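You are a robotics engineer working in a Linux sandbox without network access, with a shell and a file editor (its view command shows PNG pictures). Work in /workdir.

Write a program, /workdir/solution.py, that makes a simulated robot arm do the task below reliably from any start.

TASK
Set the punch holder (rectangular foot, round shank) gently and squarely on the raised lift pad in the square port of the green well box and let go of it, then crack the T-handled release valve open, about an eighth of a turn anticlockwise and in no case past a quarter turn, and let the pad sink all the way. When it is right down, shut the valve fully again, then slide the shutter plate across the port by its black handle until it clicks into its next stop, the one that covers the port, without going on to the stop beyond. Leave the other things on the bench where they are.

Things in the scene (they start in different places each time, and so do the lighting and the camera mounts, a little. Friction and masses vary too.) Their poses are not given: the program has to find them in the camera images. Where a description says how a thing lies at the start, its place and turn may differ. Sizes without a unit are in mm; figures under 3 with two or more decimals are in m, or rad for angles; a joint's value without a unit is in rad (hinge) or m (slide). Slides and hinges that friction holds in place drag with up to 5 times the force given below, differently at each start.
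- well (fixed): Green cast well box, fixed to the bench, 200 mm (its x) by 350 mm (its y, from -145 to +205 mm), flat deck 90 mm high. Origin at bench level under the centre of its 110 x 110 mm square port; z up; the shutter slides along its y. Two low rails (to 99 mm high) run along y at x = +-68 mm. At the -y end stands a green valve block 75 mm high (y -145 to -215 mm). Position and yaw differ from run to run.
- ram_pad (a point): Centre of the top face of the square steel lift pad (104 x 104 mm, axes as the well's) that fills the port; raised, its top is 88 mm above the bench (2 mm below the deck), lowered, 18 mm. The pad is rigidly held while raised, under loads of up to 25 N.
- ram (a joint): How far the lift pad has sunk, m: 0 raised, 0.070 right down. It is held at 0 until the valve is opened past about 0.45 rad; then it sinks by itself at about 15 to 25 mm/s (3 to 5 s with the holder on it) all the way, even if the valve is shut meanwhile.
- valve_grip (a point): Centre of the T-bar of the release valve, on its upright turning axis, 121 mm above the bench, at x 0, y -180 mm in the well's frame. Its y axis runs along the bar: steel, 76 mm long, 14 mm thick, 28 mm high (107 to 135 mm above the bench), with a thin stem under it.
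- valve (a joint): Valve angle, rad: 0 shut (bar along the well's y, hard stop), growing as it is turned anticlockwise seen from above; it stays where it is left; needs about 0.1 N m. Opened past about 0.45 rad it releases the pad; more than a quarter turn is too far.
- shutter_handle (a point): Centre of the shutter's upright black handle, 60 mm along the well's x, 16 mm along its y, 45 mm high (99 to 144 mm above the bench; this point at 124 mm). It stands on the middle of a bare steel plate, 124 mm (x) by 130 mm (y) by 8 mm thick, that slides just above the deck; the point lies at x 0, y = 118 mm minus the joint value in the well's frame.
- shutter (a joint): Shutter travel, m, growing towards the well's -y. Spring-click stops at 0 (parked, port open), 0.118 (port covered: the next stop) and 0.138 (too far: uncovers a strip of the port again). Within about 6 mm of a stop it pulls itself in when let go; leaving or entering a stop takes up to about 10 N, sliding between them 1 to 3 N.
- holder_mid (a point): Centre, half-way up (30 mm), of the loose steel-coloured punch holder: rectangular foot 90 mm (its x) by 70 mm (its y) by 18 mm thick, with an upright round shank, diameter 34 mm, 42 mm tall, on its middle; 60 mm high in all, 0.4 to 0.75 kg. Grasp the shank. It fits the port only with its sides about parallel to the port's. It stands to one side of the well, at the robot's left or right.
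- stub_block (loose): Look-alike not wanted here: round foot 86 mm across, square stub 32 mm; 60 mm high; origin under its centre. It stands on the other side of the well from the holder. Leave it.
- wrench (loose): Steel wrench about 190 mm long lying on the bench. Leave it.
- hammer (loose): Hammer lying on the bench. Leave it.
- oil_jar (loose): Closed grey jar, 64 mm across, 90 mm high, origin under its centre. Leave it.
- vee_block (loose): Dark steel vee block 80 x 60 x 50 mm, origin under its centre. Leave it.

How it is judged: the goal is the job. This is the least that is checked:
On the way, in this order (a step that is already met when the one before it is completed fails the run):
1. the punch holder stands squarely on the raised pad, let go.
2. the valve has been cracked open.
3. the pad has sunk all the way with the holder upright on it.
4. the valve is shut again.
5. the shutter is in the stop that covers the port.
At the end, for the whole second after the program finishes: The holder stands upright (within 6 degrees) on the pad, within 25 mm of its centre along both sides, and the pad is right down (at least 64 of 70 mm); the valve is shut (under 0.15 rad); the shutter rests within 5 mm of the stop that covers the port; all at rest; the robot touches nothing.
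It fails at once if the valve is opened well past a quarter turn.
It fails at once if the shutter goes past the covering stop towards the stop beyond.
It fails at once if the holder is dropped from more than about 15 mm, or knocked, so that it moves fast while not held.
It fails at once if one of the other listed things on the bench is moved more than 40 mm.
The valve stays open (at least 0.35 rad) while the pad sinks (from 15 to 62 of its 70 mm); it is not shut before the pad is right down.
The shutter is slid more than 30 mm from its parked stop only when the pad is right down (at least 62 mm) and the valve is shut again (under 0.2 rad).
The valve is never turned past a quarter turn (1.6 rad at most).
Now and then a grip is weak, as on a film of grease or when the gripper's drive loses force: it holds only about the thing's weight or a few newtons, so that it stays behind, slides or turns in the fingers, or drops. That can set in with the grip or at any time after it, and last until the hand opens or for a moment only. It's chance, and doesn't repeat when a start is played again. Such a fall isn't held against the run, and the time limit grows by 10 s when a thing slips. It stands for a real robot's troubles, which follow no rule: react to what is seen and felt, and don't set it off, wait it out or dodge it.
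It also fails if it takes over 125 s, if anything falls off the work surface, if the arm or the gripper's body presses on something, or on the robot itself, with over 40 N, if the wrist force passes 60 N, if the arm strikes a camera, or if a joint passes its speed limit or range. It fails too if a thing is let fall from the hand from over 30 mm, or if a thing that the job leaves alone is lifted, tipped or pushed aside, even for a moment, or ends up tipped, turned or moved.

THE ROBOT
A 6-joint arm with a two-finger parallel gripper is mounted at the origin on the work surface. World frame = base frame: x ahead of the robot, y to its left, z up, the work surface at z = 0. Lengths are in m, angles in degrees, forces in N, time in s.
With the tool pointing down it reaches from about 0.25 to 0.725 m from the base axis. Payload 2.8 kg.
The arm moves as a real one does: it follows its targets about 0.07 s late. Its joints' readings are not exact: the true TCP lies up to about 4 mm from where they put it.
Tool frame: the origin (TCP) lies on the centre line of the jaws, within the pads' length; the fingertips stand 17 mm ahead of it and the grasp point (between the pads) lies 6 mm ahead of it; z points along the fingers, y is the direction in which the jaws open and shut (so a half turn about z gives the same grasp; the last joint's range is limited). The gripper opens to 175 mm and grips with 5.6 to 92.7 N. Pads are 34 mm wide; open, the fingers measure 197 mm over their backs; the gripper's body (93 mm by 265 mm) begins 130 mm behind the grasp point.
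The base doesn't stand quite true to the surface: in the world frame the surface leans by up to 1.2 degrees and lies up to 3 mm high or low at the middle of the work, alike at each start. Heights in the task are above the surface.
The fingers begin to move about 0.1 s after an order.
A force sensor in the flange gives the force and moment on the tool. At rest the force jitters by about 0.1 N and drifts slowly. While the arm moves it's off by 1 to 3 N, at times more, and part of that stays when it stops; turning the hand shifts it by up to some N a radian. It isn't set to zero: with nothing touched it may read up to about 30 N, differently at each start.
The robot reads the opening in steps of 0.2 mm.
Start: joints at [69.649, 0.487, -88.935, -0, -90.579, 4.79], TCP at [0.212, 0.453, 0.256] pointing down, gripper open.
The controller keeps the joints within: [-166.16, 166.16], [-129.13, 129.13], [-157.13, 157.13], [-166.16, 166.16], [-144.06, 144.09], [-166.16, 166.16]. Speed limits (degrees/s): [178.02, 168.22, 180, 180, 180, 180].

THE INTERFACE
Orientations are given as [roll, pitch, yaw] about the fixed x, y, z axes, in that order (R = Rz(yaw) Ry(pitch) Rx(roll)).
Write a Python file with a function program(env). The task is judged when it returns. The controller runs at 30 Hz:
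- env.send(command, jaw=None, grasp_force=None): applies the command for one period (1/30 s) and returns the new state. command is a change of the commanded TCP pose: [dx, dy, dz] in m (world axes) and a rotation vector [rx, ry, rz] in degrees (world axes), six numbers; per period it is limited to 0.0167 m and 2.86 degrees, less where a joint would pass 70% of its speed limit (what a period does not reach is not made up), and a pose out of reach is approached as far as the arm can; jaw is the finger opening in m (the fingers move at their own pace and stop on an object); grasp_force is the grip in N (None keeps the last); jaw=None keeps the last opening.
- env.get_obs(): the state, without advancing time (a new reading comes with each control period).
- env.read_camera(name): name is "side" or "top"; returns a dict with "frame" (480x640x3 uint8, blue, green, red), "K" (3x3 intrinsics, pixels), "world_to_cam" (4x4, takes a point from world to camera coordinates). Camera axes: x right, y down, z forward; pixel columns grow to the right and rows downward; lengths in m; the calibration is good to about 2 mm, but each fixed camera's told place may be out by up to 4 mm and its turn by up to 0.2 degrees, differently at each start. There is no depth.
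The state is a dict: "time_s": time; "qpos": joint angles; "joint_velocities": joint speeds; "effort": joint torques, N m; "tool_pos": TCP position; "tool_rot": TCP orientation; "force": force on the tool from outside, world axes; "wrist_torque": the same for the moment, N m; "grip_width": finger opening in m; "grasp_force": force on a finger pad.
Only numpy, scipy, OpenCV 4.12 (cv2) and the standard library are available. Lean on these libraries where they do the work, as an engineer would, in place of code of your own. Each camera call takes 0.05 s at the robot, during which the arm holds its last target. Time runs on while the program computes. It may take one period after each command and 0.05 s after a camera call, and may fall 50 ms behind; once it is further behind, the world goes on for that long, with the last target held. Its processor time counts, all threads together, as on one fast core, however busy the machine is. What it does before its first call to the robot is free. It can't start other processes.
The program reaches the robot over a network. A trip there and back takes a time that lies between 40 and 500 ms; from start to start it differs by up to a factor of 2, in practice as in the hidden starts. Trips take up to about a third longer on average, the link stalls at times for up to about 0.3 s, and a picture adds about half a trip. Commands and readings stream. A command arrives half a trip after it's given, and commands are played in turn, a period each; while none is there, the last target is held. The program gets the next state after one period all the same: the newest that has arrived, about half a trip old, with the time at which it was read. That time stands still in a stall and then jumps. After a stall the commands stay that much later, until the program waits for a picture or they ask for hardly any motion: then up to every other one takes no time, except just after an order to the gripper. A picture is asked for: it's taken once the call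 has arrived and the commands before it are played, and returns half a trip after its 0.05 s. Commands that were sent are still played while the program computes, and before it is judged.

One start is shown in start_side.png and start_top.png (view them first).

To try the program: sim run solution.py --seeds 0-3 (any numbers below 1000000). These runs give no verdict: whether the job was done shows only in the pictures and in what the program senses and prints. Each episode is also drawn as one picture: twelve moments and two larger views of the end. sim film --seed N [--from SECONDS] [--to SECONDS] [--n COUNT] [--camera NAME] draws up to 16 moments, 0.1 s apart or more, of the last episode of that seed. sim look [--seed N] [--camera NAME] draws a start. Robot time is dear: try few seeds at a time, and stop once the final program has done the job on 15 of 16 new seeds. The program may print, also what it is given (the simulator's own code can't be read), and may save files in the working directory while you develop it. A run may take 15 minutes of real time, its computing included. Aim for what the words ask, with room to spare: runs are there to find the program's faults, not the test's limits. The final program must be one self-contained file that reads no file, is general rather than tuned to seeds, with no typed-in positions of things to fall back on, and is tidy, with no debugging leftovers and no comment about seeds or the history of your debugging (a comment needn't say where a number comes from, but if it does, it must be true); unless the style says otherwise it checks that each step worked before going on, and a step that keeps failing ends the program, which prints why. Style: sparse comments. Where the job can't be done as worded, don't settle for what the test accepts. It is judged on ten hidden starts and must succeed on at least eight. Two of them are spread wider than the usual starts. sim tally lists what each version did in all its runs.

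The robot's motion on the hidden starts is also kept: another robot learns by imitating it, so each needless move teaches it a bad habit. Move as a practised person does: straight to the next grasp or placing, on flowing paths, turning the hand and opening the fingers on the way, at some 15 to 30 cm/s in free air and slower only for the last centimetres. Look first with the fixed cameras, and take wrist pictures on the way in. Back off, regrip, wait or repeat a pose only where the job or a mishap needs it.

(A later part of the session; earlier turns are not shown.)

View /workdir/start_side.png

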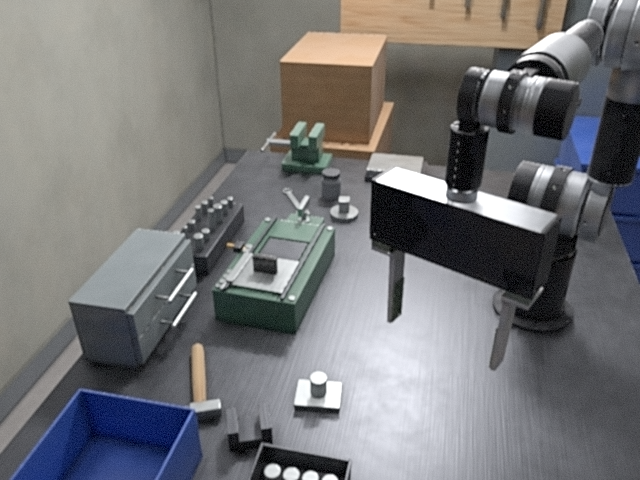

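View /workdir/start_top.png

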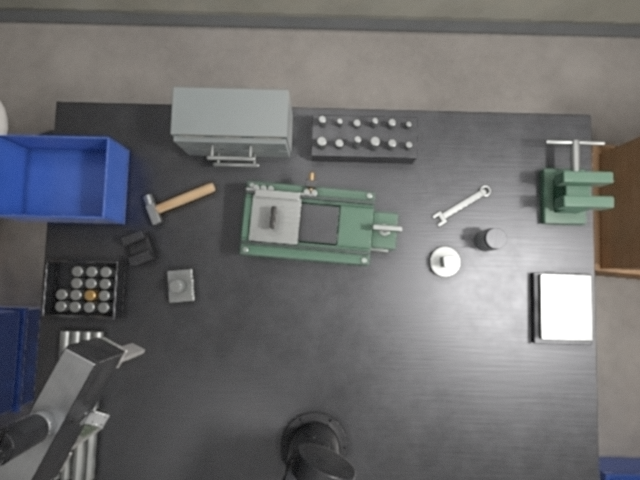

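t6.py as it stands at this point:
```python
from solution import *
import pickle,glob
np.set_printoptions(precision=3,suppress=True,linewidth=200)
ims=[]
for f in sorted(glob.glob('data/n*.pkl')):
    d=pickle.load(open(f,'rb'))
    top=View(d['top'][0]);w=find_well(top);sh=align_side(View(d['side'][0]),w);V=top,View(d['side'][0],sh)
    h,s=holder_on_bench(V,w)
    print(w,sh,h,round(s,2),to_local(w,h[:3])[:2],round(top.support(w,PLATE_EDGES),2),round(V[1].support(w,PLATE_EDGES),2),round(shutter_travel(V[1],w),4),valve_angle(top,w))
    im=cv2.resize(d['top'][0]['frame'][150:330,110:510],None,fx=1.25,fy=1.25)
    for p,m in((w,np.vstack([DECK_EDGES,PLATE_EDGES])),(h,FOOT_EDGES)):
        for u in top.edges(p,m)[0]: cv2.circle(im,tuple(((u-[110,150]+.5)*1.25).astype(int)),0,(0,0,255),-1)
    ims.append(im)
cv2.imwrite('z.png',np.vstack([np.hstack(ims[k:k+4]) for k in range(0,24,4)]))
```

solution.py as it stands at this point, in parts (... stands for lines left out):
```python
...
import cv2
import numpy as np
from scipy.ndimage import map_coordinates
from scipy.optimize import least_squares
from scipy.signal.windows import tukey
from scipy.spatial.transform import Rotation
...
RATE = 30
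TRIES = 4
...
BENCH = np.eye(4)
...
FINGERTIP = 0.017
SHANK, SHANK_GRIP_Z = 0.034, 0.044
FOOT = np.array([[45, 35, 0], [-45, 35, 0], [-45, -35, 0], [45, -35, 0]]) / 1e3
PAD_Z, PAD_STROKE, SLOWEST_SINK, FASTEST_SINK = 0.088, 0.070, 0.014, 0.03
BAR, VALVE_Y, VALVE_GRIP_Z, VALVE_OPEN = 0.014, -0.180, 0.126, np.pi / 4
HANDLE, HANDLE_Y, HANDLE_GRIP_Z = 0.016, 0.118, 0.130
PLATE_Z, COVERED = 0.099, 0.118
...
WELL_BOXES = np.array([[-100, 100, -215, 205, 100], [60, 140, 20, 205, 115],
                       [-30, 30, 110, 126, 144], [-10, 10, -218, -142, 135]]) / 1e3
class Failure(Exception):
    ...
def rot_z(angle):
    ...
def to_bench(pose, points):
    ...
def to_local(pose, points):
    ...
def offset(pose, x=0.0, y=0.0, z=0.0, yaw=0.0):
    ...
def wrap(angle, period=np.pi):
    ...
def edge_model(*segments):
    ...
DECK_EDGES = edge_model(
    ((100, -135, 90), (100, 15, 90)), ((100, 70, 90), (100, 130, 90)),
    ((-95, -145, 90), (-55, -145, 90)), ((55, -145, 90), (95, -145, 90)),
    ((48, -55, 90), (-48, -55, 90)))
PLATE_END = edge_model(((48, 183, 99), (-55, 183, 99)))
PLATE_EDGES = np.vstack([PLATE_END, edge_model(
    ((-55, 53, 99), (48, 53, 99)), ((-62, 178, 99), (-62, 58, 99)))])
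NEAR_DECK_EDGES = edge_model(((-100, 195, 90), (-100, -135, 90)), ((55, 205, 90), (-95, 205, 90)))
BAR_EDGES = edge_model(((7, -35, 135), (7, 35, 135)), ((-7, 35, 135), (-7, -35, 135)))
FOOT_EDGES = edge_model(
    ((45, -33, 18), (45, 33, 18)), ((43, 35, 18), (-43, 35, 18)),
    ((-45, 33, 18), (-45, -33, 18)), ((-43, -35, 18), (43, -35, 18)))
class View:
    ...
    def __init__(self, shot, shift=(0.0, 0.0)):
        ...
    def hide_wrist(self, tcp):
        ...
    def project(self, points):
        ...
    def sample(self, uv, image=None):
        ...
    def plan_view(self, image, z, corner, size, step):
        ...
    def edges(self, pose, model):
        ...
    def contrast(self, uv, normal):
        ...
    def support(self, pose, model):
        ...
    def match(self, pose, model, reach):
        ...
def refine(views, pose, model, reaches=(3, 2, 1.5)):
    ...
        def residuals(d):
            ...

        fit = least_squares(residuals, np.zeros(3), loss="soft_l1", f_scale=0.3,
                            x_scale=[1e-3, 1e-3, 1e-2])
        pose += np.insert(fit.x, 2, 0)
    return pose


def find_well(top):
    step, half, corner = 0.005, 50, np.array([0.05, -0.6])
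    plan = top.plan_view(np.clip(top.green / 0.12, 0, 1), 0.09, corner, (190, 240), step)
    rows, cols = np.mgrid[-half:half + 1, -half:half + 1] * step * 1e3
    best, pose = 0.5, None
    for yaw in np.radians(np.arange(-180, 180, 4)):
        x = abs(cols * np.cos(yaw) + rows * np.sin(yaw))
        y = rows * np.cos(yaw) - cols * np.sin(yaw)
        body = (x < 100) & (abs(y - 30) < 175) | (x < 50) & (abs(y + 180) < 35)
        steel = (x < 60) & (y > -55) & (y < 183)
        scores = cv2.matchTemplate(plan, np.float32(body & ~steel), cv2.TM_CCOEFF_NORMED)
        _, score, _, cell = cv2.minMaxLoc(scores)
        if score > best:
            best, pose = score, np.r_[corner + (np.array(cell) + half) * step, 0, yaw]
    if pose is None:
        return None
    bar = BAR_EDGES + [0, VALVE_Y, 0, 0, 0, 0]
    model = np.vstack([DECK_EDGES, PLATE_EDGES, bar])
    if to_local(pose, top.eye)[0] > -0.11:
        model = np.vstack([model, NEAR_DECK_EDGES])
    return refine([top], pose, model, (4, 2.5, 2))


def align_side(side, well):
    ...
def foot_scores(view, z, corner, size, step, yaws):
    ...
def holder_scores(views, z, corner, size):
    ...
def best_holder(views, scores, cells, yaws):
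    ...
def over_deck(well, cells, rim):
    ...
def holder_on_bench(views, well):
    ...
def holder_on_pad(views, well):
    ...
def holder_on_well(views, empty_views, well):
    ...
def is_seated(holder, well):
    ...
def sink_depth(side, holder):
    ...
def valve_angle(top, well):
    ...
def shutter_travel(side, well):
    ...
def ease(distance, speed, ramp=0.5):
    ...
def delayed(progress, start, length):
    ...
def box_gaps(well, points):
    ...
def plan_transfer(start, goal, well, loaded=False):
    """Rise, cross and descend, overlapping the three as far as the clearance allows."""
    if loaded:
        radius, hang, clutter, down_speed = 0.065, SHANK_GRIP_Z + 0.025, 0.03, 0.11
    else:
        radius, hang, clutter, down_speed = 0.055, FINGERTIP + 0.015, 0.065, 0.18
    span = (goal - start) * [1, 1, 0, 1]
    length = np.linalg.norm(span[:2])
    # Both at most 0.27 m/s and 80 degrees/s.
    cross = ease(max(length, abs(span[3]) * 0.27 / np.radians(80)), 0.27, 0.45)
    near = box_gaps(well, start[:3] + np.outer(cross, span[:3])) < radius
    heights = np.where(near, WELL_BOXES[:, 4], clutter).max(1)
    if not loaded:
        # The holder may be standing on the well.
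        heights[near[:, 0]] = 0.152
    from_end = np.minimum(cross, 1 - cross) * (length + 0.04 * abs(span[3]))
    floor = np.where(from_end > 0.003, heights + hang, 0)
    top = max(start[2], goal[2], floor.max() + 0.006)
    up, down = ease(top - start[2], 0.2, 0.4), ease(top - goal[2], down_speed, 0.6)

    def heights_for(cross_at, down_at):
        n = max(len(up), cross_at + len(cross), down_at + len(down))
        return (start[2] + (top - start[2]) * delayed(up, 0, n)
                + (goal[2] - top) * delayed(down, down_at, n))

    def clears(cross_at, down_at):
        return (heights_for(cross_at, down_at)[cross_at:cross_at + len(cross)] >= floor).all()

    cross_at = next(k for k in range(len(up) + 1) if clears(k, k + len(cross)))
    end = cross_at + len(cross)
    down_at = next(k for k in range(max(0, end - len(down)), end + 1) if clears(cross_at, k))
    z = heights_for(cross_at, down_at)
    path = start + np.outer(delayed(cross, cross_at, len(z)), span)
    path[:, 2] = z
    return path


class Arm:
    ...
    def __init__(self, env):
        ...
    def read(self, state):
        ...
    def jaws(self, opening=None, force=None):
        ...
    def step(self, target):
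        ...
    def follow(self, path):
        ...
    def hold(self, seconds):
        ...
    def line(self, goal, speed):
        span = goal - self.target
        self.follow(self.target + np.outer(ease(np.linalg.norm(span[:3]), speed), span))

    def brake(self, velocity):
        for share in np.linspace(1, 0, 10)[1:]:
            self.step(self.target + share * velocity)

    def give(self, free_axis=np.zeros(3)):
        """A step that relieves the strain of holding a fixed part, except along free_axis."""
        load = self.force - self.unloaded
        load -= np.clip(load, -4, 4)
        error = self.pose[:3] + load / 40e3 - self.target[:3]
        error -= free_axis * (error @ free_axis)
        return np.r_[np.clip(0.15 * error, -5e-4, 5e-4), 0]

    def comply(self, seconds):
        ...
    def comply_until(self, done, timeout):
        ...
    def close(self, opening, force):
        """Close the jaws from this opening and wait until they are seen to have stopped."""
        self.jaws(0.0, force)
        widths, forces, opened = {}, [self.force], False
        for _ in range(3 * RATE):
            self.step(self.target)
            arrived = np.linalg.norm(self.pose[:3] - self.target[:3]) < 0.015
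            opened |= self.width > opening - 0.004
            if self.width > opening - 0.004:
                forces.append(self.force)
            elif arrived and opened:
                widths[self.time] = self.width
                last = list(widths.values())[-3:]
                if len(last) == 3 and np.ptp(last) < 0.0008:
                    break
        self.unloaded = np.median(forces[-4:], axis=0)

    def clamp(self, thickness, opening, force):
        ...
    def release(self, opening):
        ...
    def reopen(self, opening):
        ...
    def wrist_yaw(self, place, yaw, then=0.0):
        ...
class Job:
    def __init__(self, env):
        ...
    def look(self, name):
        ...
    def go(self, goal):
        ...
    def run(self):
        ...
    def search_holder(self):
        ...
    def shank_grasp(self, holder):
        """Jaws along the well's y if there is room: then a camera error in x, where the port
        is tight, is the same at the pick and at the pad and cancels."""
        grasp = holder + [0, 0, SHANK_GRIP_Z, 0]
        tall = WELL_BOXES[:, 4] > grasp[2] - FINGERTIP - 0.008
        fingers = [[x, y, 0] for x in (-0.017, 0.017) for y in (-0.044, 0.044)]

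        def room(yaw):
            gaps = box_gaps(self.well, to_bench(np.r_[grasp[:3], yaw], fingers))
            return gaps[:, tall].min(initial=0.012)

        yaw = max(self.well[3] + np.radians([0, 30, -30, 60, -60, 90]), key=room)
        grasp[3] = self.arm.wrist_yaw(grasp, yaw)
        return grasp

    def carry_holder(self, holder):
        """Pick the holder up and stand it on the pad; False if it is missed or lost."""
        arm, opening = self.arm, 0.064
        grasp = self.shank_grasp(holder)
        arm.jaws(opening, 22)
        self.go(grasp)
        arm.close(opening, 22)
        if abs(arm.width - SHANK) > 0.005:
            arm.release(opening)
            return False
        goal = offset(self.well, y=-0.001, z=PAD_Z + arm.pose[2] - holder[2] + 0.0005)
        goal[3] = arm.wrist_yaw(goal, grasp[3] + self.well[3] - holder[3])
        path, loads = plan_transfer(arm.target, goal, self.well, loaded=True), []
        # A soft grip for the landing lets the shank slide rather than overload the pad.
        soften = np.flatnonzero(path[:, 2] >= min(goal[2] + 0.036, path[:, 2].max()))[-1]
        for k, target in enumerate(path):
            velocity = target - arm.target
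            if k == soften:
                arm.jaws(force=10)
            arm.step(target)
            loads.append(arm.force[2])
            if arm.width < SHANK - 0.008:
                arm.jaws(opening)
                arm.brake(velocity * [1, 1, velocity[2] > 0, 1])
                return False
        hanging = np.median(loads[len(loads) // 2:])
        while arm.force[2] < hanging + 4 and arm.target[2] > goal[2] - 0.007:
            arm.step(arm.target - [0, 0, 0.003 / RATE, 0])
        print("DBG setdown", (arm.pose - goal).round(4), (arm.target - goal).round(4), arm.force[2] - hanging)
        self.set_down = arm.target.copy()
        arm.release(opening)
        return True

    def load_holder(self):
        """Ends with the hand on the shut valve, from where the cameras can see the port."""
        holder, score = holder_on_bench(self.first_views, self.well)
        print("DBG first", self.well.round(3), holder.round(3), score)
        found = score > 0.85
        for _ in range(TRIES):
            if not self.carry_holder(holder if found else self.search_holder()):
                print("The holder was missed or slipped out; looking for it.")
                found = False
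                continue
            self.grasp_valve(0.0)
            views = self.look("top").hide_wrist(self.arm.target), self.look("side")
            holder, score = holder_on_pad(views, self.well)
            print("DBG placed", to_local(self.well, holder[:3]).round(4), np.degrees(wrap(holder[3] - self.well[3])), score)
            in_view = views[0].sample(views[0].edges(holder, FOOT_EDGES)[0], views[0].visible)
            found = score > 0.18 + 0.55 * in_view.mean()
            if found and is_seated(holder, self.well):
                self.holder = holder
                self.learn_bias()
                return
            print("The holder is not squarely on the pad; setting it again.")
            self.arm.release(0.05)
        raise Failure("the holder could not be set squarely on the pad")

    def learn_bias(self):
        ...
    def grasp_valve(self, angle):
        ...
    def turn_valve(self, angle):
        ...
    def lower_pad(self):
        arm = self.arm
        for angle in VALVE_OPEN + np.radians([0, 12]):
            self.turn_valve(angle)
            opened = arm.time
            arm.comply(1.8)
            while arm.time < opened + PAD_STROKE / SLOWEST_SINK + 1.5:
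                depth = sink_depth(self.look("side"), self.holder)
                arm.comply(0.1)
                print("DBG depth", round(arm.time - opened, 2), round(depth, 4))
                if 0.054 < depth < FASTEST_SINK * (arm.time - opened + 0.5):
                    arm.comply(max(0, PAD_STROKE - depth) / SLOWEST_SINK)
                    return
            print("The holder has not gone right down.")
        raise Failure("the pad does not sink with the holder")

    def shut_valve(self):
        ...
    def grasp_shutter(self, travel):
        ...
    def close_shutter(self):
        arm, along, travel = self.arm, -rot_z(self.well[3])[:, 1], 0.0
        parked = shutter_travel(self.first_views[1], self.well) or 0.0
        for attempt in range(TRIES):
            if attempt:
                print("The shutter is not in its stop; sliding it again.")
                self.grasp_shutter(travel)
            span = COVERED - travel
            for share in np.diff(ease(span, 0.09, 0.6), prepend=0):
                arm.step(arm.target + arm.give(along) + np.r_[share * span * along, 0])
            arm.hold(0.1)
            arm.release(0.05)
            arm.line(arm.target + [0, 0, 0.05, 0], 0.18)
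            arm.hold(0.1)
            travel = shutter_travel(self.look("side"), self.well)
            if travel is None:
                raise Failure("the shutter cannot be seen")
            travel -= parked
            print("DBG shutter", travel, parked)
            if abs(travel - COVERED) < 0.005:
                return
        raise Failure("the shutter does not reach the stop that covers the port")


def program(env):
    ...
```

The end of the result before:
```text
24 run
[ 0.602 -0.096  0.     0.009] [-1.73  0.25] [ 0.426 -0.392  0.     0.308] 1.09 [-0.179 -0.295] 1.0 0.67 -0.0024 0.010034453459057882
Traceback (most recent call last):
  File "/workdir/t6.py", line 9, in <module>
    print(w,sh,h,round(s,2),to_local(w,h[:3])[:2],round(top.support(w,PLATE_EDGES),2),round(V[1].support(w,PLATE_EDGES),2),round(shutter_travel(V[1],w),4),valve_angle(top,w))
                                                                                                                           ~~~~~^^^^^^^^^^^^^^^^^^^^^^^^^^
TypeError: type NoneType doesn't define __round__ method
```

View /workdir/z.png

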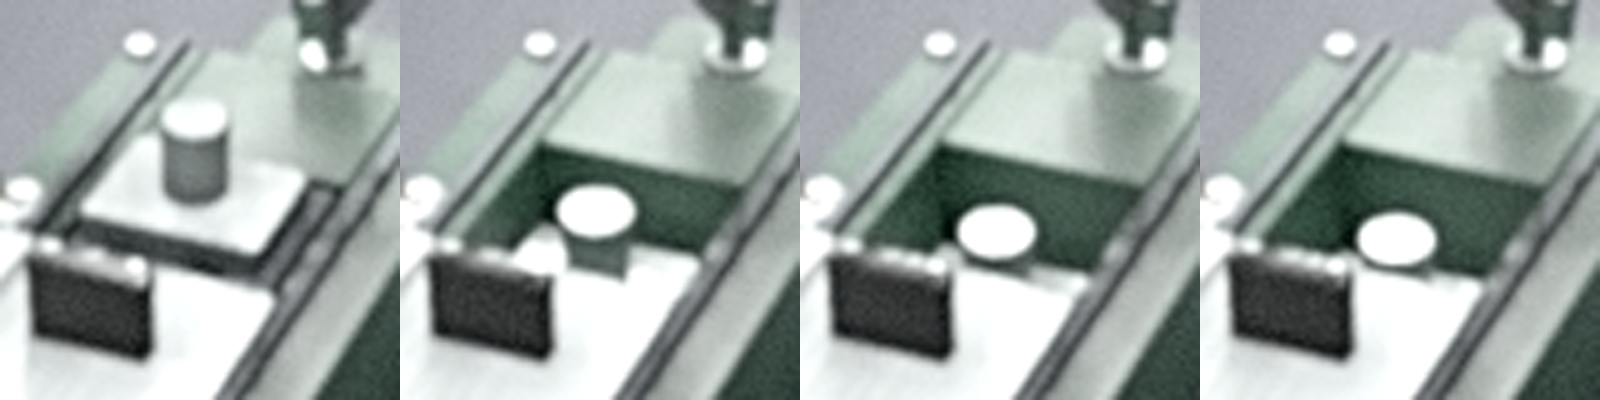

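```bash
cd /workdir; sed -i 's/round(shutter_travel(V\[1\],w),4)/shutter_travel(V[1],w)/' t6.py; cat >> t6.py <<'E'
ims=[]
for f in sorted(glob.glob('data/n*.pkl')):
    d=pickle.load(open(f,'rb'))
    top=View(d['top'][0]);w=find_well(top);sh=align_side(View(d['side'][0]),w);v=View(d['side'][0],sh)
    c=v.project(to_bench(w,[0,.03,.08])).astype(int)-[80,70]
    im=cv2.resize(d['side'][0]['frame'][c[1]:c[1]+140,c[0]:c[0]+160],None,fx=2,fy=2,interpolation=cv2.INTER_CUBIC)
    for u in v.edges(w,np.vstack([DECK_EDGES,PLATE_EDGES]))[0]: cv2.circle(im,tuple(((u-c+.5)*2).astype(int)),0,(0,0,255),-1)
    ims.append(im)
cv2.imwrite('z2.png',np.vstack([np.hstack(ims[k:k+6]) for k in range(0,24,6)]))
E
python3 t6.py
```

View /workdir/z.png

View /workdir/z2.png

```text
[ 0.602 -0.096  0.     0.009] [-1.73  0.25] [ 0.426 -0.392  0.     0.308] 1.09 [-0.179 -0.295] 1.0 0.67 -0.002443589229496547 0.010034453459057882
[ 0.559  0.326  0.    -2.877] [-8.   -4.04] [0.375 0.357 0.    0.579] 0.99 [ 0.169 -0.078] 0.01 0.04 None None
[ 0.598  0.118  0.    -0.014] [0.25 1.9 ] [ 0.409 -0.313  0.     0.534] 1.08 [-0.183 -0.433] 0.99 0.91 -0.0035331265066031814 0.03262276554254075
[ 0.623 -0.062  0.    -0.121] [-0.41  1.9 ] [ 0.588 -0.354  0.    -0.128] 1.11 [ 0.001 -0.294] 0.99 0.94 -0.002500233092901759 0.027510116221394376
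[ 0.494 -0.043  0.     0.091] [-1.07 -2.39] [ 0.383  0.474  0.    -0.535] 1.34 [-0.064  0.525] 0.99 0.94 -0.002798735200583103 0.035978656040565965
[ 0.615 -0.153  0.    -0.045] [-0.74  0.91] [0.396 0.376 0.    0.093] 1.32 [-0.243  0.519] 0.99 0.65 -0.0015444517810363529 0.032960178290815975
[ 0.533 -0.013  0.    -0.136] [2.23 2.56] [ 0.466 -0.417  0.     0.157] 1.12 [-0.012 -0.41 ] 0.99 0.84 -0.0026291287645143022 -0.0067721094188559205
[0.506 0.09  0.    0.033] [-3.05  0.91] [ 0.507 -0.431  0.    -0.488] 1.27 [-0.017 -0.521] 0.98 0.78 -0.0013528556178058096 0.01491084446059339
[ 0.458 -0.06   0.    -0.122] [1.24 2.89] [ 0.399  0.429  0.    -0.097] 1.3 [-0.119  0.478] 0.99 0.89 -0.0019919591929813537 0.03604297125673364
[0.48  0.065 0.    0.021] [-0.41  0.58] [ 0.559 -0.403  0.     0.147] 1.27 [ 0.069 -0.47 ] 0.99 0.72 -0.002566344267338691 0.028723328004187348
[0.597 0.093 0.    0.038] [-3.38 -0.08] [ 0.44  -0.235  0.    -0.636] 1.22 [-0.17  -0.322] 1.0 0.68 -0.003649001425013655 0.024119276251427596
[0.575 0.021 0.    0.154] [3.22 0.58] [ 0.625 -0.357  0.    -0.138] 1.23 [-0.009 -0.381] 0.99 0.75 -0.001463356160982349 0.008109776623689835
[0.466 0.012 0.    0.176] [1.24 1.57] [ 0.51  -0.331  0.    -0.325] 1.18 [-0.016 -0.345] 1.0 0.68 -0.0024838554930636278 0.05460372789598514
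[0.537 0.063 0.    0.163] [-0.41  0.25] [ 0.565 -0.316  0.    -0.459] 1.22 [-0.034 -0.379] 0.99 0.98 0.00014278346714492287 0.04954069830830504
[0.486 0.125 0.    0.151] [1.24 2.23] [ 0.358 -0.318  0.     0.201] 0.96 [-0.193 -0.418] 1.0 0.84 -0.0010040512219897672 0.05526919044093084
[0.53  0.014 0.    0.186] [0.91 2.23] [ 0.571 -0.427  0.    -0.248] 1.26 [-0.041 -0.441] 0.98 0.71 -0.0014721083426323584 0.04004379561277277
[ 0.485 -0.013  0.     0.048] [-0.41  0.91] [ 0.436  0.347  0.    -0.115] 1.29 [-0.032  0.362] 0.98 0.93 -0.0007703799632742538 0.04208195666700833
[ 0.485 -0.119  0.     0.18 ] [-0.08  0.58] [0.528 0.294 0.    0.511] 1.37 [0.117 0.399] 0.99 0.62 -0.0014208447537162406 0.018615289686514103
[ 0.553 -0.04   0.     0.058] [1.57 1.57] [ 0.42  -0.413  0.    -0.865] 1.11 [-0.155 -0.365] 0.99 0.68 -0.0027683118231796697 0.02435705624870662
[ 0.587 -0.14   0.    -0.069] [-0.74  0.25] [0.433 0.317 0.    0.689] 1.3 [-0.185  0.445] 1.0 0.66 -0.004814323728669894 0.06346388783430482
[ 0.487  0.086  0.    -0.096] [-2.39  0.91] [ 0.531 -0.275  0.    -0.423] 1.23 [ 0.078 -0.356] 0.99 0.91 -0.0009083882970299074 0.025519087646204613
[ 0.476 -0.046  0.     0.014] [-0.74  0.91] [0.487 0.465 0.    0.278] 1.34 [0.018 0.511] 0.99 0.64 -0.0014618246748035004 0.007022519784769594
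[ 0.585 -0.039  0.    -0.08 ] [-0.74 -2.06] [0.4   0.288 0.    0.261] 1.34 [-0.21  0.31] 0.99 0.71 -0.0002610962794801887 -0.004734370500599092
[ 0.594  0.111  0.    -0.05 ] [ 0.25 -0.74] [ 0.504 -0.317  0.     0.047] 1.33 [-0.069 -0.431] 0.94 0.95 1.7308969927639674e-05 0.04326010915864309
```

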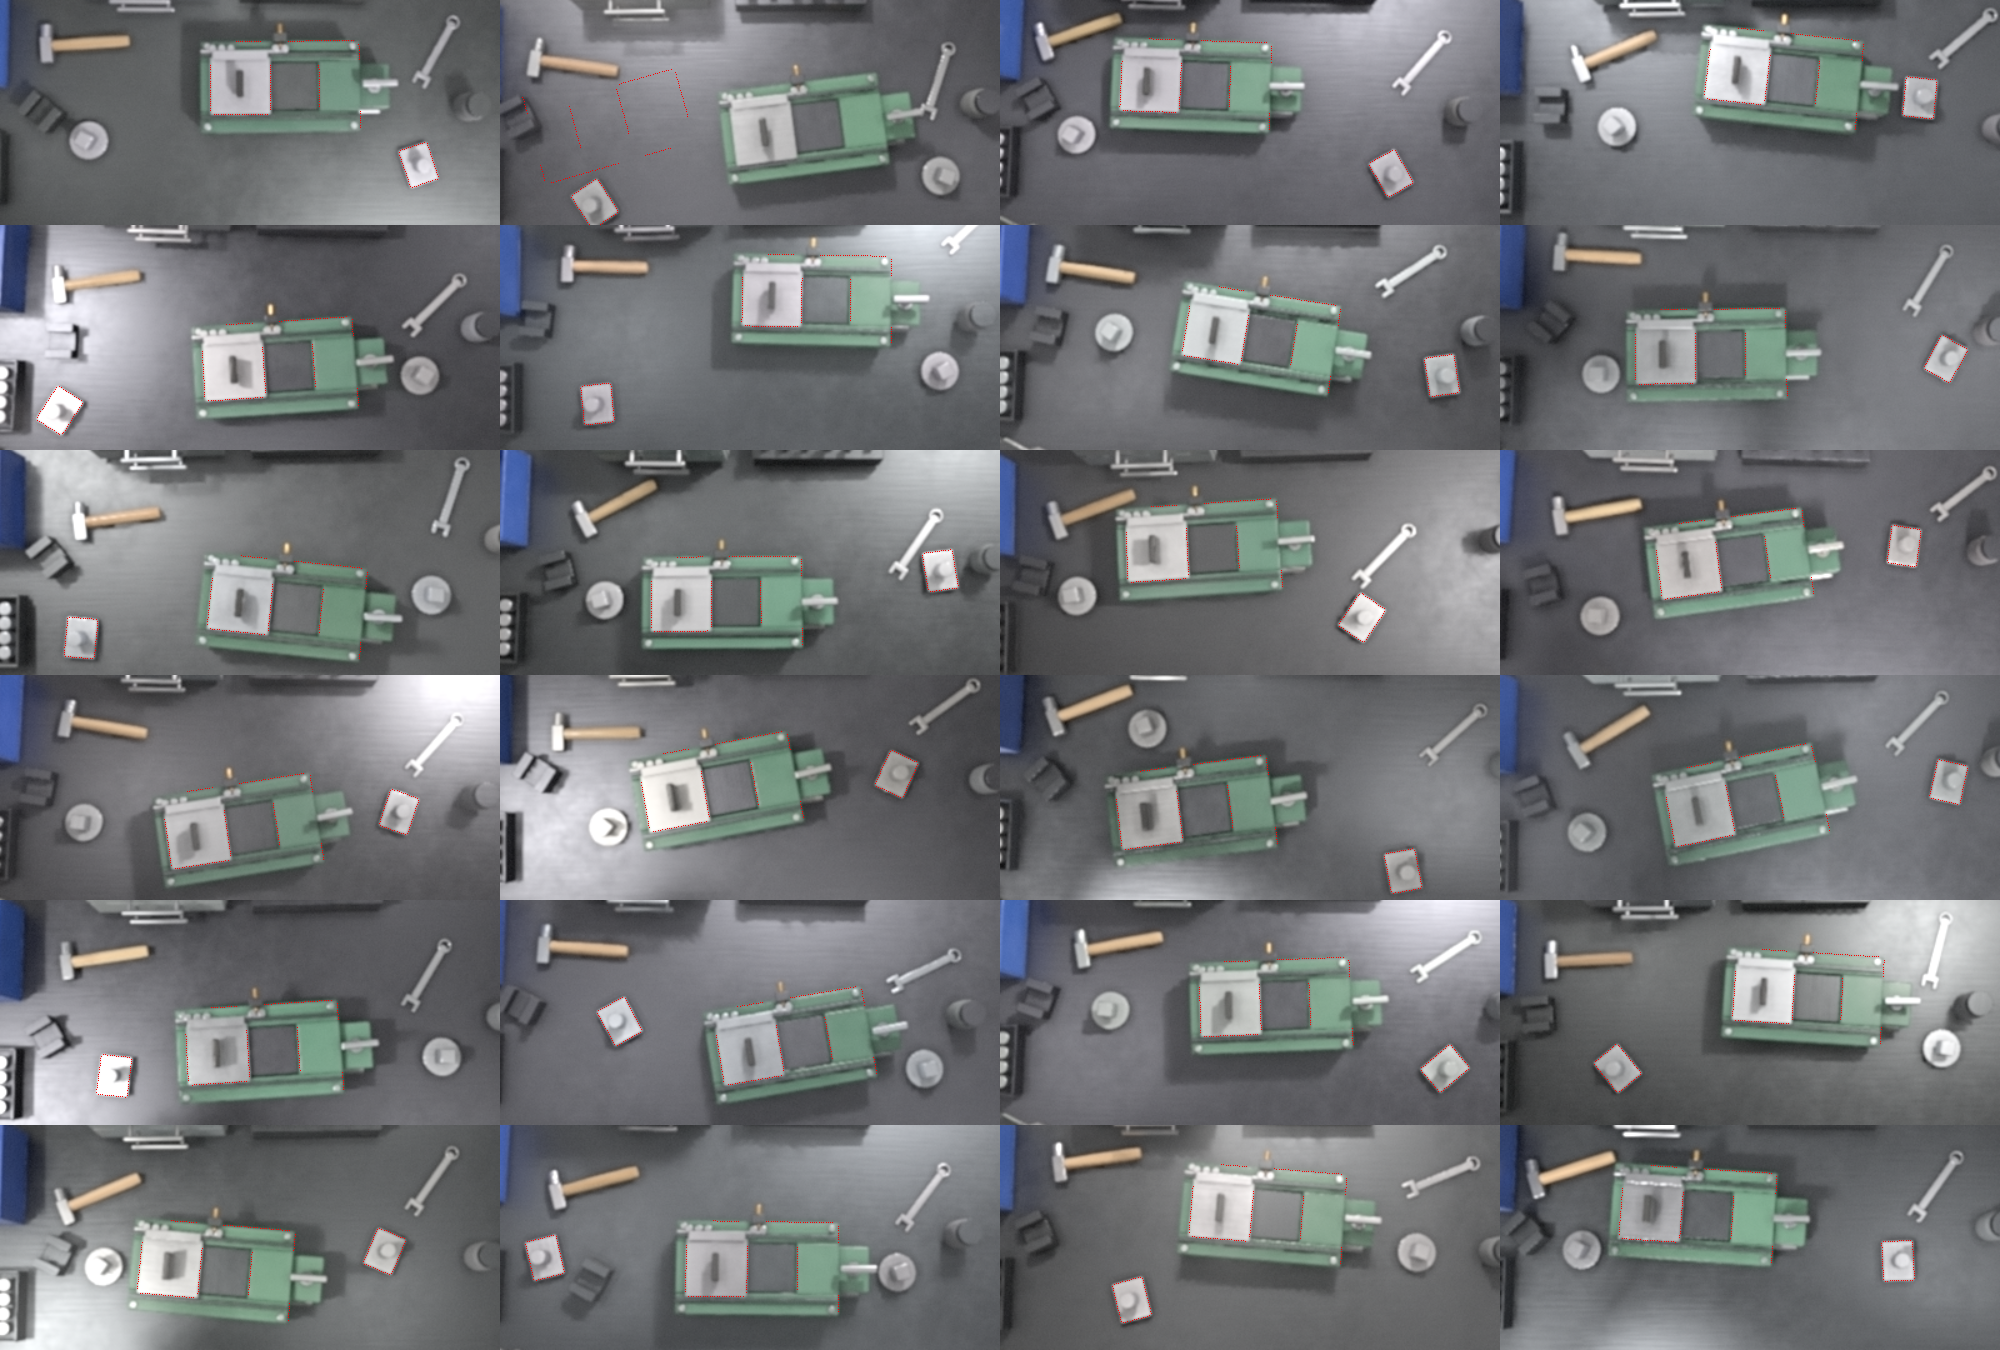

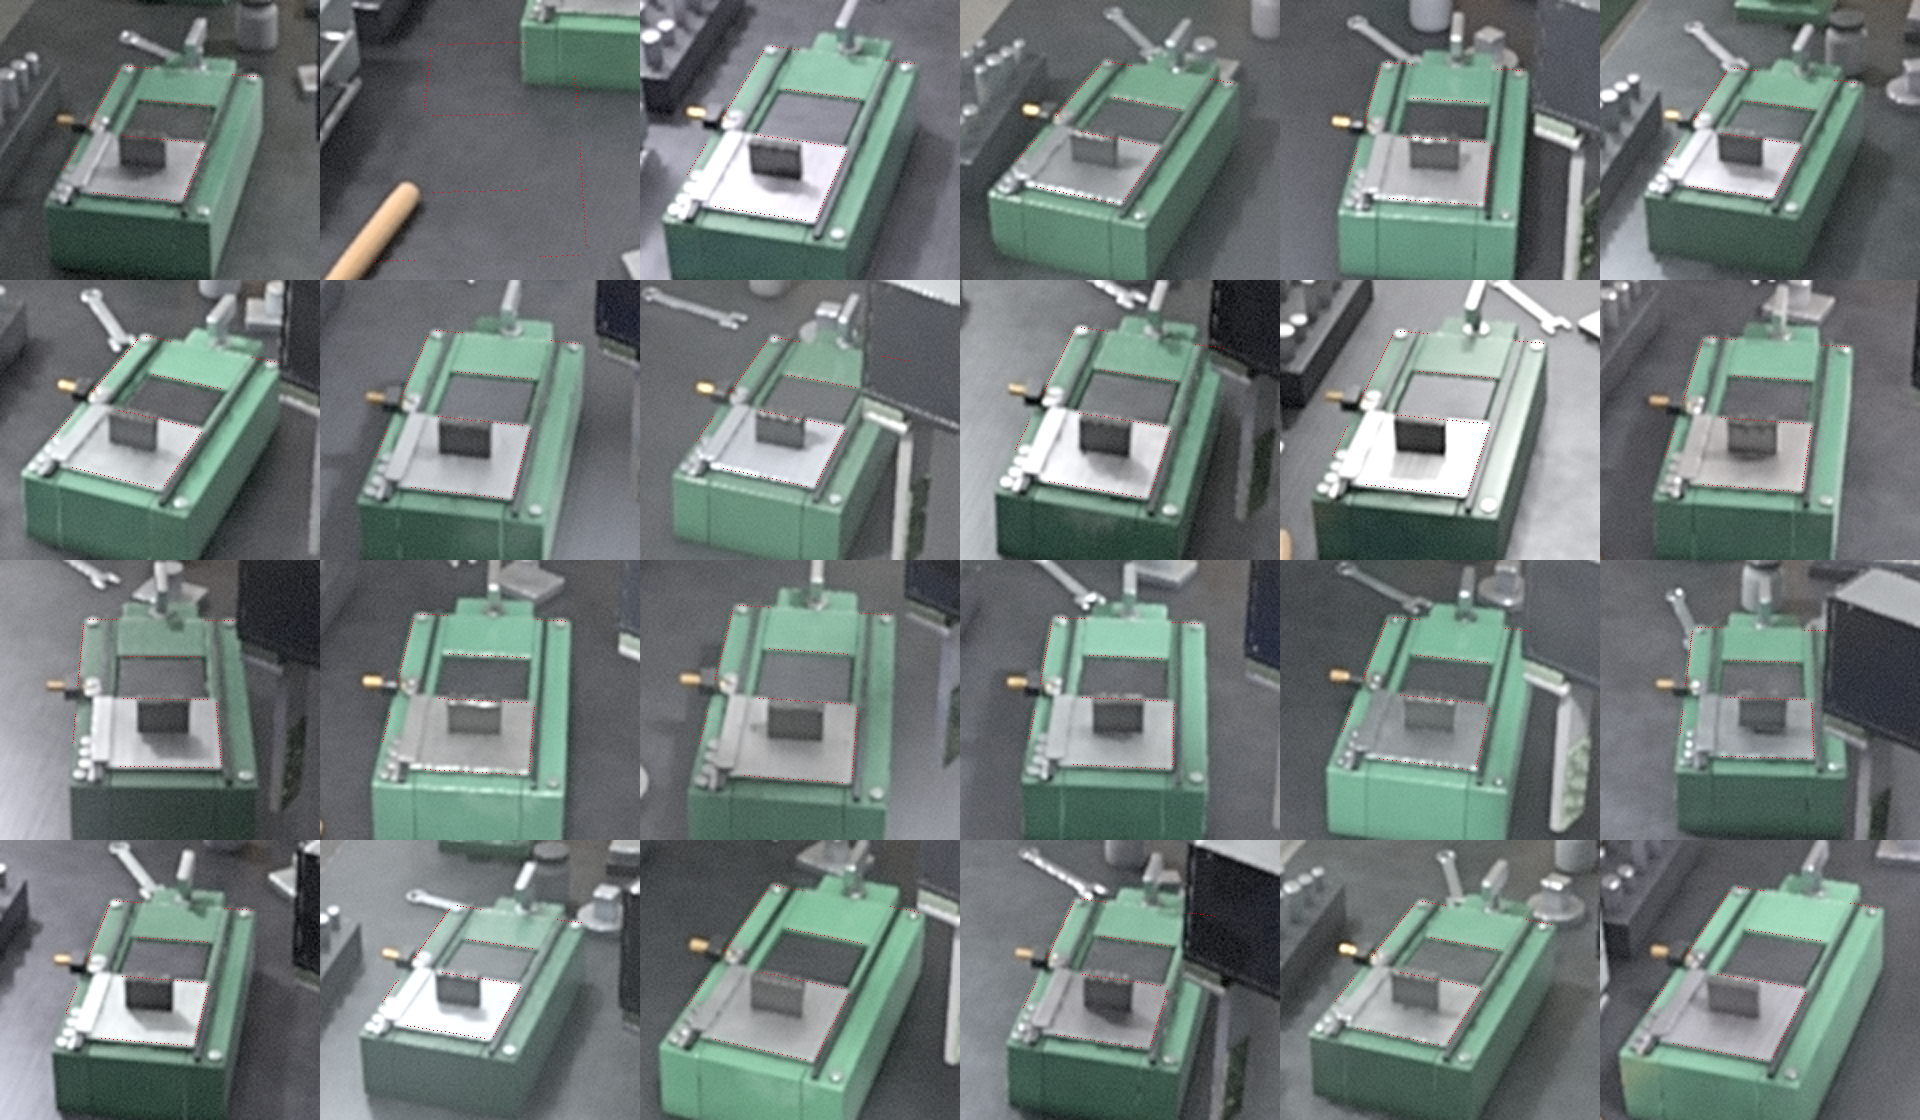

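```bash
cd /workdir; python3 - <<'E'
import re
s=open('solution.py').read()
def rep(a,b):
    global s
    assert s.count(a)==1,(s.count(a),a)
    s=s.replace(a,b)
rep("best, pose = 0.5, None","best, pose = -np.inf, None")
rep("cv2.TM_CCOEFF_NORMED","cv2.TM_CCOEFF")
rep("    if pose is None:\n        return None\n    bar =","    bar =")
rep("    return refine([top], pose, model, (4, 2.5, 2))\n","    pose = refine([top], pose, model, (4, 2.5, 2))\n    return pose if top.support(pose, model) > 0.5 else None\n")
rep("def find_well(top):\n",'def find_well(top):\n    """Match the green outline, then fit the edges; None if they do not agree."""\n')
rep("    if to_local(pose, top.eye)[0] > -0.11:\n","    # A side wall in view would blur the deck's near edge.\n    if to_local(pose, top.eye)[0] > -0.11:\n")
rep("SHANK_GRIP_Z + 0.025, 0.03, 0.11","SHANK_GRIP_Z + 0.025, 0.05, 0.11")
rep("FINGERTIP + 0.015, 0.065, 0.18","FINGERTIP + 0.015, 0.08, 0.18")
rep("self.arm, 0.064","self.arm, 0.06")
rep("(-0.044, 0.044)","(-0.041, 0.041)")
s=re.sub(r' *print\("DBG.*\n','',s)
rep('''                self.learn_bias()
''','''                self.learn_bias()
                x, y, _ = to_local(self.well, holder[:3]) * 1e3
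                print(f"Holder on the pad, {x:+.0f}, {y:+.0f} mm from its centre.")
''')
rep('''SLOWEST_SINK)
                    return''','''SLOWEST_SINK)
                    print(f"Pad lowered (last seen {depth * 1e3:.0f} mm down, then waited out).")
                    return''')
rep('''            if abs(travel - COVERED) < 0.005:
''','''            if abs(travel - COVERED) < 0.005:
                print(f"Shutter in its stop at {travel * 1e3:.0f} mm.")
''')
rep('''    def give(self, free_axis=np.zeros(3)):''','''    def give(self, free_axis=(0, 0, 0)):''')
rep("error -= free_axis * (error @ free_axis)","error -= np.multiply(free_axis, error @ free_axis)")
rep('''            arrived = np.linalg.norm(self.pose[:3] - self.target[:3]) < 0.015
            opened |= self.width > opening - 0.004
            if self.width > opening - 0.004:
                forces.append(self.force)
            elif arrived and opened:
''','''            if self.width > opening - 0.004:
                opened = True
                forces.append(self.force)
            elif opened:
''')
open('solution.py','w').write(s)
E
python3 t6.py | cut -c1-120 | head -4; python3 - <<'E'
from solution import *
import pickle,glob
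m=np.vstack([DECK_EDGES,PLATE_EDGES]);r=[]
for f in glob.glob('data/*.pkl'):
    t=View(pickle.load(open(f,'rb'))['top'][0]);w=find_well(t);r.append(t.support(w,m))
print(len(r),min(r))
E
sed -n '/^# -* motion/,$p' solution.py; awk 'length>100' solution.py
```

```text
[ 0.602 -0.096  0.     0.009] [-1.73  0.25] [ 0.426 -0.392  0.     0.308] 1.09 [-0.179 -0.295] 1.0 0.67 -0.0024435892294
[ 0.537 -0.141  0.     0.11 ] [2.89 1.57] [0.375 0.357 0.    0.579] 1.33 [-0.106  0.513] 0.99 0.63 -0.000380612069488201
[ 0.598  0.118  0.    -0.014] [0.25 1.9 ] [ 0.409 -0.313  0.     0.534] 1.08 [-0.183 -0.433] 0.99 0.91 -0.00353322477578
[ 0.623 -0.062  0.    -0.121] [-0.41  1.9 ] [ 0.588 -0.354  0.    -0.128] 1.11 [ 0.001 -0.294] 0.99 0.94 -0.002500233092
38 0.6573118
# ---------------------------------------------------------------- motion

def ease(distance, speed, ramp=0.5):
    """Progress from 0 to 1, one entry a period, with smooth ramps to a cruising speed."""
    cruise = abs(distance) / speed
    ramp = max(0.15, ramp * min(1, np.sqrt(cruise / ramp)))
    total = max(cruise, ramp) + ramp
    rate = tukey(int(np.ceil(total * RATE)) + 2, 2 * ramp / total)[1:-1]
    return np.cumsum(rate) / rate.sum()


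def delayed(progress, start, length):
    return np.interp(np.arange(length) - start, np.arange(len(progress)), progress, left=0)


def box_gaps(well, points):
    """Level distance from each point to each of the well's boxes."""
    local = to_local(well, points)[:, None, :2]
    outside = np.maximum(WELL_BOXES[:, [0, 2]] - local, local - WELL_BOXES[:, [1, 3]])
    return np.linalg.norm(np.clip(outside, 0, None), axis=2)


def plan_transfer(start, goal, well, loaded=False):
    """Rise, cross and descend, overlapping the three as far as the clearance allows."""
    if loaded:
        radius, hang, clutter, down_speed = 0.065, SHANK_GRIP_Z + 0.025, 0.05, 0.11
    else:
        radius, hang, clutter, down_speed = 0.055, FINGERTIP + 0.015, 0.08, 0.18
    span = (goal - start) * [1, 1, 0, 1]
    length = np.linalg.norm(span[:2])
    # Both at most 0.27 m/s and 80 degrees/s.
    cross = ease(max(length, abs(span[3]) * 0.27 / np.radians(80)), 0.27, 0.45)
    near = box_gaps(well, start[:3] + np.outer(cross, span[:3])) < radius
    heights = np.where(near, WELL_BOXES[:, 4], clutter).max(1)
    if not loaded:
        # The holder may be standing on the well.
        heights[near[:, 0]] = 0.152
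    from_end = np.minimum(cross, 1 - cross) * (length + 0.04 * abs(span[3]))
    floor = np.where(from_end > 0.003, heights + hang, 0)
    top = max(start[2], goal[2], floor.max() + 0.006)
    up, down = ease(top - start[2], 0.2, 0.4), ease(top - goal[2], down_speed, 0.6)

    def heights_for(cross_at, down_at):
        n = max(len(up), cross_at + len(cross), down_at + len(down))
        return (start[2] + (top - start[2]) * delayed(up, 0, n)
                + (goal[2] - top) * delayed(down, down_at, n))

    def clears(cross_at, down_at):
        return (heights_for(cross_at, down_at)[cross_at:cross_at + len(cross)] >= floor).all()

    cross_at = next(k for k in range(len(up) + 1) if clears(k, k + len(cross)))
    end = cross_at + len(cross)
    down_at = next(k for k in range(max(0, end - len(down)), end + 1) if clears(cross_at, k))
    z = heights_for(cross_at, down_at)
    path = start + np.outer(delayed(cross, cross_at, len(z)), span)
    path[:, 2] = z
    return path


class Arm:
    """Streams TCP poses with the tool square to the bench. The jaws close along the pose's y."""

    def __init__(self, env):
        self.env = env
        self.read(env.get_obs())
        self.target = self.pose.copy()
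        self.unloaded = self.force
        square = BENCH[:3, :3] @ rot_z(self.pose[3]) @ np.diag([1, -1, -1])
        self.tilt = Rotation.from_matrix(square @ self.rotation.T).as_rotvec()
        self.order = {}

    def read(self, state):
        self.time, self.width = state["time_s"], state["grip_width"]
        self.force = state["force"] @ BENCH[:3, :3]
        self.rotation = Rotation.from_euler("xyz", state["tool_rot"], degrees=True).as_matrix()
        x_axis = self.rotation[:, 0] @ BENCH[:3, :3]
        self.pose = np.r_[(state["tool_pos"] - BENCH[:3, 3]) @ BENCH[:3, :3],
                          np.arctan2(x_axis[1], x_axis[0])]

    def jaws(self, opening=None, force=None):
        """The order goes out with the next step."""
        self.order = {"jaw": opening, "grasp_force": force}

    def step(self, target):
        delta = target - self.target
        turn = BENCH[:3, 2] * delta[3] + 0.1 * self.tilt
        self.read(self.env.send(np.r_[BENCH[:3, :3] @ delta[:3], np.degrees(turn)], **self.order))
        self.target, self.tilt, self.order = np.array(target), 0.9 * self.tilt, {}

    def follow(self, path):
        for target in path:
            self.step(target)

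    def hold(self, seconds):
        self.follow([self.target] * round(seconds * RATE))

    def line(self, goal, speed):
        span = goal - self.target
        self.follow(self.target + np.outer(ease(np.linalg.norm(span[:3]), speed), span))

    def brake(self, velocity):
        for share in np.linspace(1, 0, 10)[1:]:
            self.step(self.target + share * velocity)

    def give(self, free_axis=(0, 0, 0)):
        """A step that relieves the strain of holding a fixed part, except along free_axis."""
        load = self.force - self.unloaded
        load -= np.clip(load, -4, 4)
        error = self.pose[:3] + load / 40e3 - self.target[:3]
        error -= np.multiply(free_axis, error @ free_axis)
        return np.r_[np.clip(0.15 * error, -5e-4, 5e-4), 0]

    def comply(self, seconds):
        for _ in range(round(seconds * RATE)):
            self.step(self.target + self.give())

    def comply_until(self, done, timeout):
        for _ in range(round(timeout * RATE)):
            if done():
                return True
            self.step(self.target + self.give())
        return done()

    def close(self, opening, force):
        """Close the jaws from this opening and wait until they are seen to have stopped."""
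        self.jaws(0.0, force)
        widths, forces, opened = {}, [self.force], False
        for _ in range(3 * RATE):
            self.step(self.target)
            if self.width > opening - 0.004:
                opened = True
                forces.append(self.force)
            elif opened:
                widths[self.time] = self.width
                last = list(widths.values())[-3:]
                if len(last) == 3 and np.ptp(last) < 0.0008:
                    break
        self.unloaded = np.median(forces[-4:], axis=0)

    def clamp(self, thickness, opening, force):
        """Take hold of a fixed part lightly, centre on it and firm up; False if it is missed."""
        for _ in range(TRIES):
            self.close(opening, 8)
            excess = self.width - thickness
            if -0.004 < excess < 0.025:
                axis = rot_z(self.target[3])[:, 1]
                push = np.clip((self.force - self.unloaded) @ axis / 8, -1, 1)
                centre = self.pose[:3] + axis * push * max(excess, 0) / 2
                self.line(np.r_[centre, self.target[3]], 0.03)
                self.hold(0.07 if excess < 0.001 else 0.2)
                self.jaws(force=force)
                return True
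            self.reopen(opening)
        return False

    def release(self, opening):
        self.jaws(opening)
        self.hold(0.27)

    def reopen(self, opening):
        """Open the jaws and wait until they are seen to be open."""
        self.release(opening)
        for _ in range(2 * RATE):
            if abs(self.width - opening) < 0.003:
                break
            self.step(self.target)

    def wrist_yaw(self, place, yaw, then=0.0):
        """The half-turn twin of yaw that is near, and keeps the last joint in range after then."""
        bearing = np.arctan2(place[1], place[0])
        twins = wrap(yaw) + np.pi * np.array([-1, 0, 1])
        strain = np.maximum(abs(twins - bearing), abs(twins + then - bearing))
        cost = abs(twins - self.target[3]) + 0.3 * strain + 10 * (strain > np.radians(145))
        return twins[cost.argmin()]


# ---------------------------------------------------------------- the job

class Job:
    def __init__(self, env):
        self.env = env
        for _ in range(TRIES):
            top, side = View(env.read_camera("top")), env.read_camera("side")
            self.well = find_well(top)
            if self.well is not None:
                break
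        else:
            raise Failure("the well is not in view")
        self.side_shift = align_side(View(side), self.well)
        self.first_views = top, View(side, self.side_shift)
        self.arm = Arm(env)
        # Where the arm finds a place, less where the top camera sees it.
        self.bias = np.zeros(4)

    def look(self, name):
        return View(self.env.read_camera(name), self.side_shift if name == "side" else (0, 0))

    def go(self, goal):
        self.arm.follow(plan_transfer(self.arm.target, goal, self.well))

    def run(self):
        self.load_holder()
        self.lower_pad()
        self.shut_valve()
        self.close_shutter()

    # The holder

    def search_holder(self):
        """Draw the arm back out of the cameras' way and look for the holder."""
        y = np.copysign(np.clip(abs(self.arm.target[1]), 0.28, 0.45), self.arm.target[1])
        for lookout in np.array([[0.21, y, 0.24, 0], [0.21, -y, 0.24, 0]]):
            lookout[3] = self.arm.wrist_yaw(lookout, 0)
            if lookout[1] * self.arm.target[1] < 0:
                # Round the base, not over it.
                self.go(np.array([0.4, 0, 0.24, lookout[3]]))
            self.go(lookout)
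            views = self.look("top"), self.look("side")
            holder, score = max(holder_on_bench(views, self.well),
                                holder_on_well(views, self.first_views, self.well),
                                key=lambda found: found[1])
            if score > 0.85:
                return holder
        raise Failure("the holder is not standing upright anywhere in view")

    def shank_grasp(self, holder):
        """Jaws along the well's y if there is room: then a camera error in x, where the port
        is tight, is the same at the pick and at the pad and cancels."""
        grasp = holder + [0, 0, SHANK_GRIP_Z, 0]
        tall = WELL_BOXES[:, 4] > grasp[2] - FINGERTIP - 0.008
        fingers = [[x, y, 0] for x in (-0.017, 0.017) for y in (-0.041, 0.041)]

        def room(yaw):
            gaps = box_gaps(self.well, to_bench(np.r_[grasp[:3], yaw], fingers))
            return gaps[:, tall].min(initial=0.012)

        yaw = max(self.well[3] + np.radians([0, 30, -30, 60, -60, 90]), key=room)
        grasp[3] = self.arm.wrist_yaw(grasp, yaw)
        return grasp

    def carry_holder(self, holder):
        """Pick the holder up and stand it on the pad; False if it is missed or lost."""
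        arm, opening = self.arm, 0.06
        grasp = self.shank_grasp(holder)
        arm.jaws(opening, 22)
        self.go(grasp)
        arm.close(opening, 22)
        if abs(arm.width - SHANK) > 0.005:
            arm.release(opening)
            return False
        goal = offset(self.well, y=-0.001, z=PAD_Z + arm.pose[2] - holder[2] + 0.0005)
        goal[3] = arm.wrist_yaw(goal, grasp[3] + self.well[3] - holder[3])
        path, loads = plan_transfer(arm.target, goal, self.well, loaded=True), []
        # A soft grip for the landing lets the shank slide rather than overload the pad.
        soften = np.flatnonzero(path[:, 2] >= min(goal[2] + 0.036, path[:, 2].max()))[-1]
        for k, target in enumerate(path):
            velocity = target - arm.target
            if k == soften:
                arm.jaws(force=10)
            arm.step(target)
            loads.append(arm.force[2])
            if arm.width < SHANK - 0.008:
                arm.jaws(opening)
                arm.brake(velocity * [1, 1, velocity[2] > 0, 1])
                return False
        hanging = np.median(loads[len(loads) // 2:])
        while arm.force[2] < hanging + 4 and arm.target[2] > goal[2] - 0.007:
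            arm.step(arm.target - [0, 0, 0.003 / RATE, 0])
        self.set_down = arm.target.copy()
        arm.release(opening)
        return True

    def load_holder(self):
        """Ends with the hand on the shut valve, from where the cameras can see the port."""
        holder, score = holder_on_bench(self.first_views, self.well)
        found = score > 0.85
        for _ in range(TRIES):
            if not self.carry_holder(holder if found else self.search_holder()):
                print("The holder was missed or slipped out; looking for it.")
                found = False
                continue
            self.grasp_valve(0.0)
            views = self.look("top").hide_wrist(self.arm.target), self.look("side")
            holder, score = holder_on_pad(views, self.well)
            in_view = views[0].sample(views[0].edges(holder, FOOT_EDGES)[0], views[0].visible)
            found = score > 0.18 + 0.55 * in_view.mean()
            if found and is_seated(holder, self.well):
                self.holder = holder
                self.learn_bias()
                x, y, _ = to_local(self.well, holder[:3]) * 1e3
                print(f"Holder on the pad, {x:+.0f}, {y:+.0f} mm from its centre.")
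                return
            print("The holder is not squarely on the pad; setting it again.")
            self.arm.release(0.05)
        raise Failure("the holder could not be set squarely on the pad")

    def learn_bias(self):
        """The jaws were centred on the shank and on the valve bar, both placed by the camera."""
        axes = np.array([rot_z(self.set_down[3])[:2, 1], rot_z(self.well[3])[:2, 0]])
        errors = [self.set_down - self.holder, self.arm.target - offset(self.well, y=VALVE_Y)]
        along = np.clip((axes * np.array(errors)[:, :2]).sum(1), -0.008, 0.008)
        self.bias[:2] = np.linalg.solve(axes.T @ axes + 0.1 * np.eye(2), axes.T @ along)

    # The valve

    def grasp_valve(self, angle):
        grasp = offset(self.well, y=VALVE_Y, z=VALVE_GRIP_Z) + self.bias
        self.shut_yaw = self.arm.wrist_yaw(grasp, self.well[3] + np.pi / 2, VALVE_OPEN)
        grasp[3] = self.shut_yaw + angle
        self.arm.jaws(0.05)
        self.go(grasp)
        if not self.arm.clamp(BAR, 0.05, 22):
            raise Failure("the valve bar is not between the fingers")

    def turn_valve(self, angle):
        """Turn the hand to this valve angle; a bar that lags behind holds the jaws apart."""
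        arm, yaw = self.arm, self.shut_yaw + angle
        for _ in range(TRIES):
            span = yaw - arm.target[3]
            for share in np.diff(ease(span, np.radians(55), 0.35), prepend=0):
                arm.step(arm.target + arm.give() + [0, 0, 0, share * span])
            turned = arm.comply_until(lambda: abs(wrap(arm.pose[3] - yaw)) < np.radians(3), 2)
            if turned and abs(arm.width - BAR) < 0.0035:
                return
            print("The valve bar did not follow the hand; gripping it again.")
            opening = max(0.05, arm.width + 0.012)
            arm.reopen(opening)
            arm.close(opening, 22)
        raise Failure("the valve does not turn")

    def lower_pad(self):
        arm = self.arm
        for angle in VALVE_OPEN + np.radians([0, 12]):
            self.turn_valve(angle)
            opened = arm.time
            arm.comply(1.8)
            while arm.time < opened + PAD_STROKE / SLOWEST_SINK + 1.5:
                depth = sink_depth(self.look("side"), self.holder)
                arm.comply(0.1)
                if 0.054 < depth < FASTEST_SINK * (arm.time - opened + 0.5):
                    arm.comply(max(0, PAD_STROKE - depth) / SLOWEST_SINK)
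                    print(f"Pad lowered (last seen {depth * 1e3:.0f} mm down, then waited out).")
                    return
            print("The holder has not gone right down.")
        raise Failure("the pad does not sink with the holder")

    def shut_valve(self):
        """Ends with the hand on the shutter handle, from where the top camera sees the valve."""
        for _ in range(TRIES):
            self.turn_valve(np.radians(-2))
            self.arm.release(0.05)
            self.grasp_shutter(0.0)
            angle = valve_angle(self.look("top"), self.well)
            # If the bar does not show, the check made by feel has to do.
            if angle is None or angle < 0.1:
                return
            print("The valve is not fully shut; turning it again.")
            self.arm.release(0.05)
            self.grasp_valve(angle)
        raise Failure("the valve does not shut")

    # The shutter

    def grasp_shutter(self, travel):
        grasp = offset(self.well, y=HANDLE_Y - travel, z=HANDLE_GRIP_Z) + self.bias
        grasp[3] = self.arm.wrist_yaw(grasp, self.well[3])
        self.arm.jaws(0.05)
        self.go(grasp)
        if not self.arm.clamp(HANDLE, 0.05, 20):
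            raise Failure("the shutter handle is not between the fingers")

    def close_shutter(self):
        arm, along, travel = self.arm, -rot_z(self.well[3])[:, 1], 0.0
        parked = shutter_travel(self.first_views[1], self.well) or 0.0
        for attempt in range(TRIES):
            if attempt:
                print("The shutter is not in its stop; sliding it again.")
                self.grasp_shutter(travel)
            span = COVERED - travel
            for share in np.diff(ease(span, 0.09, 0.6), prepend=0):
                arm.step(arm.target + arm.give(along) + np.r_[share * span * along, 0])
            arm.hold(0.1)
            arm.release(0.05)
            arm.line(arm.target + [0, 0, 0.05, 0], 0.18)
            arm.hold(0.1)
            travel = shutter_travel(self.look("side"), self.well)
            if travel is None:
                raise Failure("the shutter cannot be seen")
            travel -= parked
            if abs(travel - COVERED) < 0.005:
                print(f"Shutter in its stop at {travel * 1e3:.0f} mm.")
                return
        raise Failure("the shutter does not reach the stop that covers the port")


def program(env):
    try:
        Job(env).run()
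        print("Done: holder lowered, valve shut, port covered.")
    except Failure as failure:
        print(f"Stopped: {failure}.")
```

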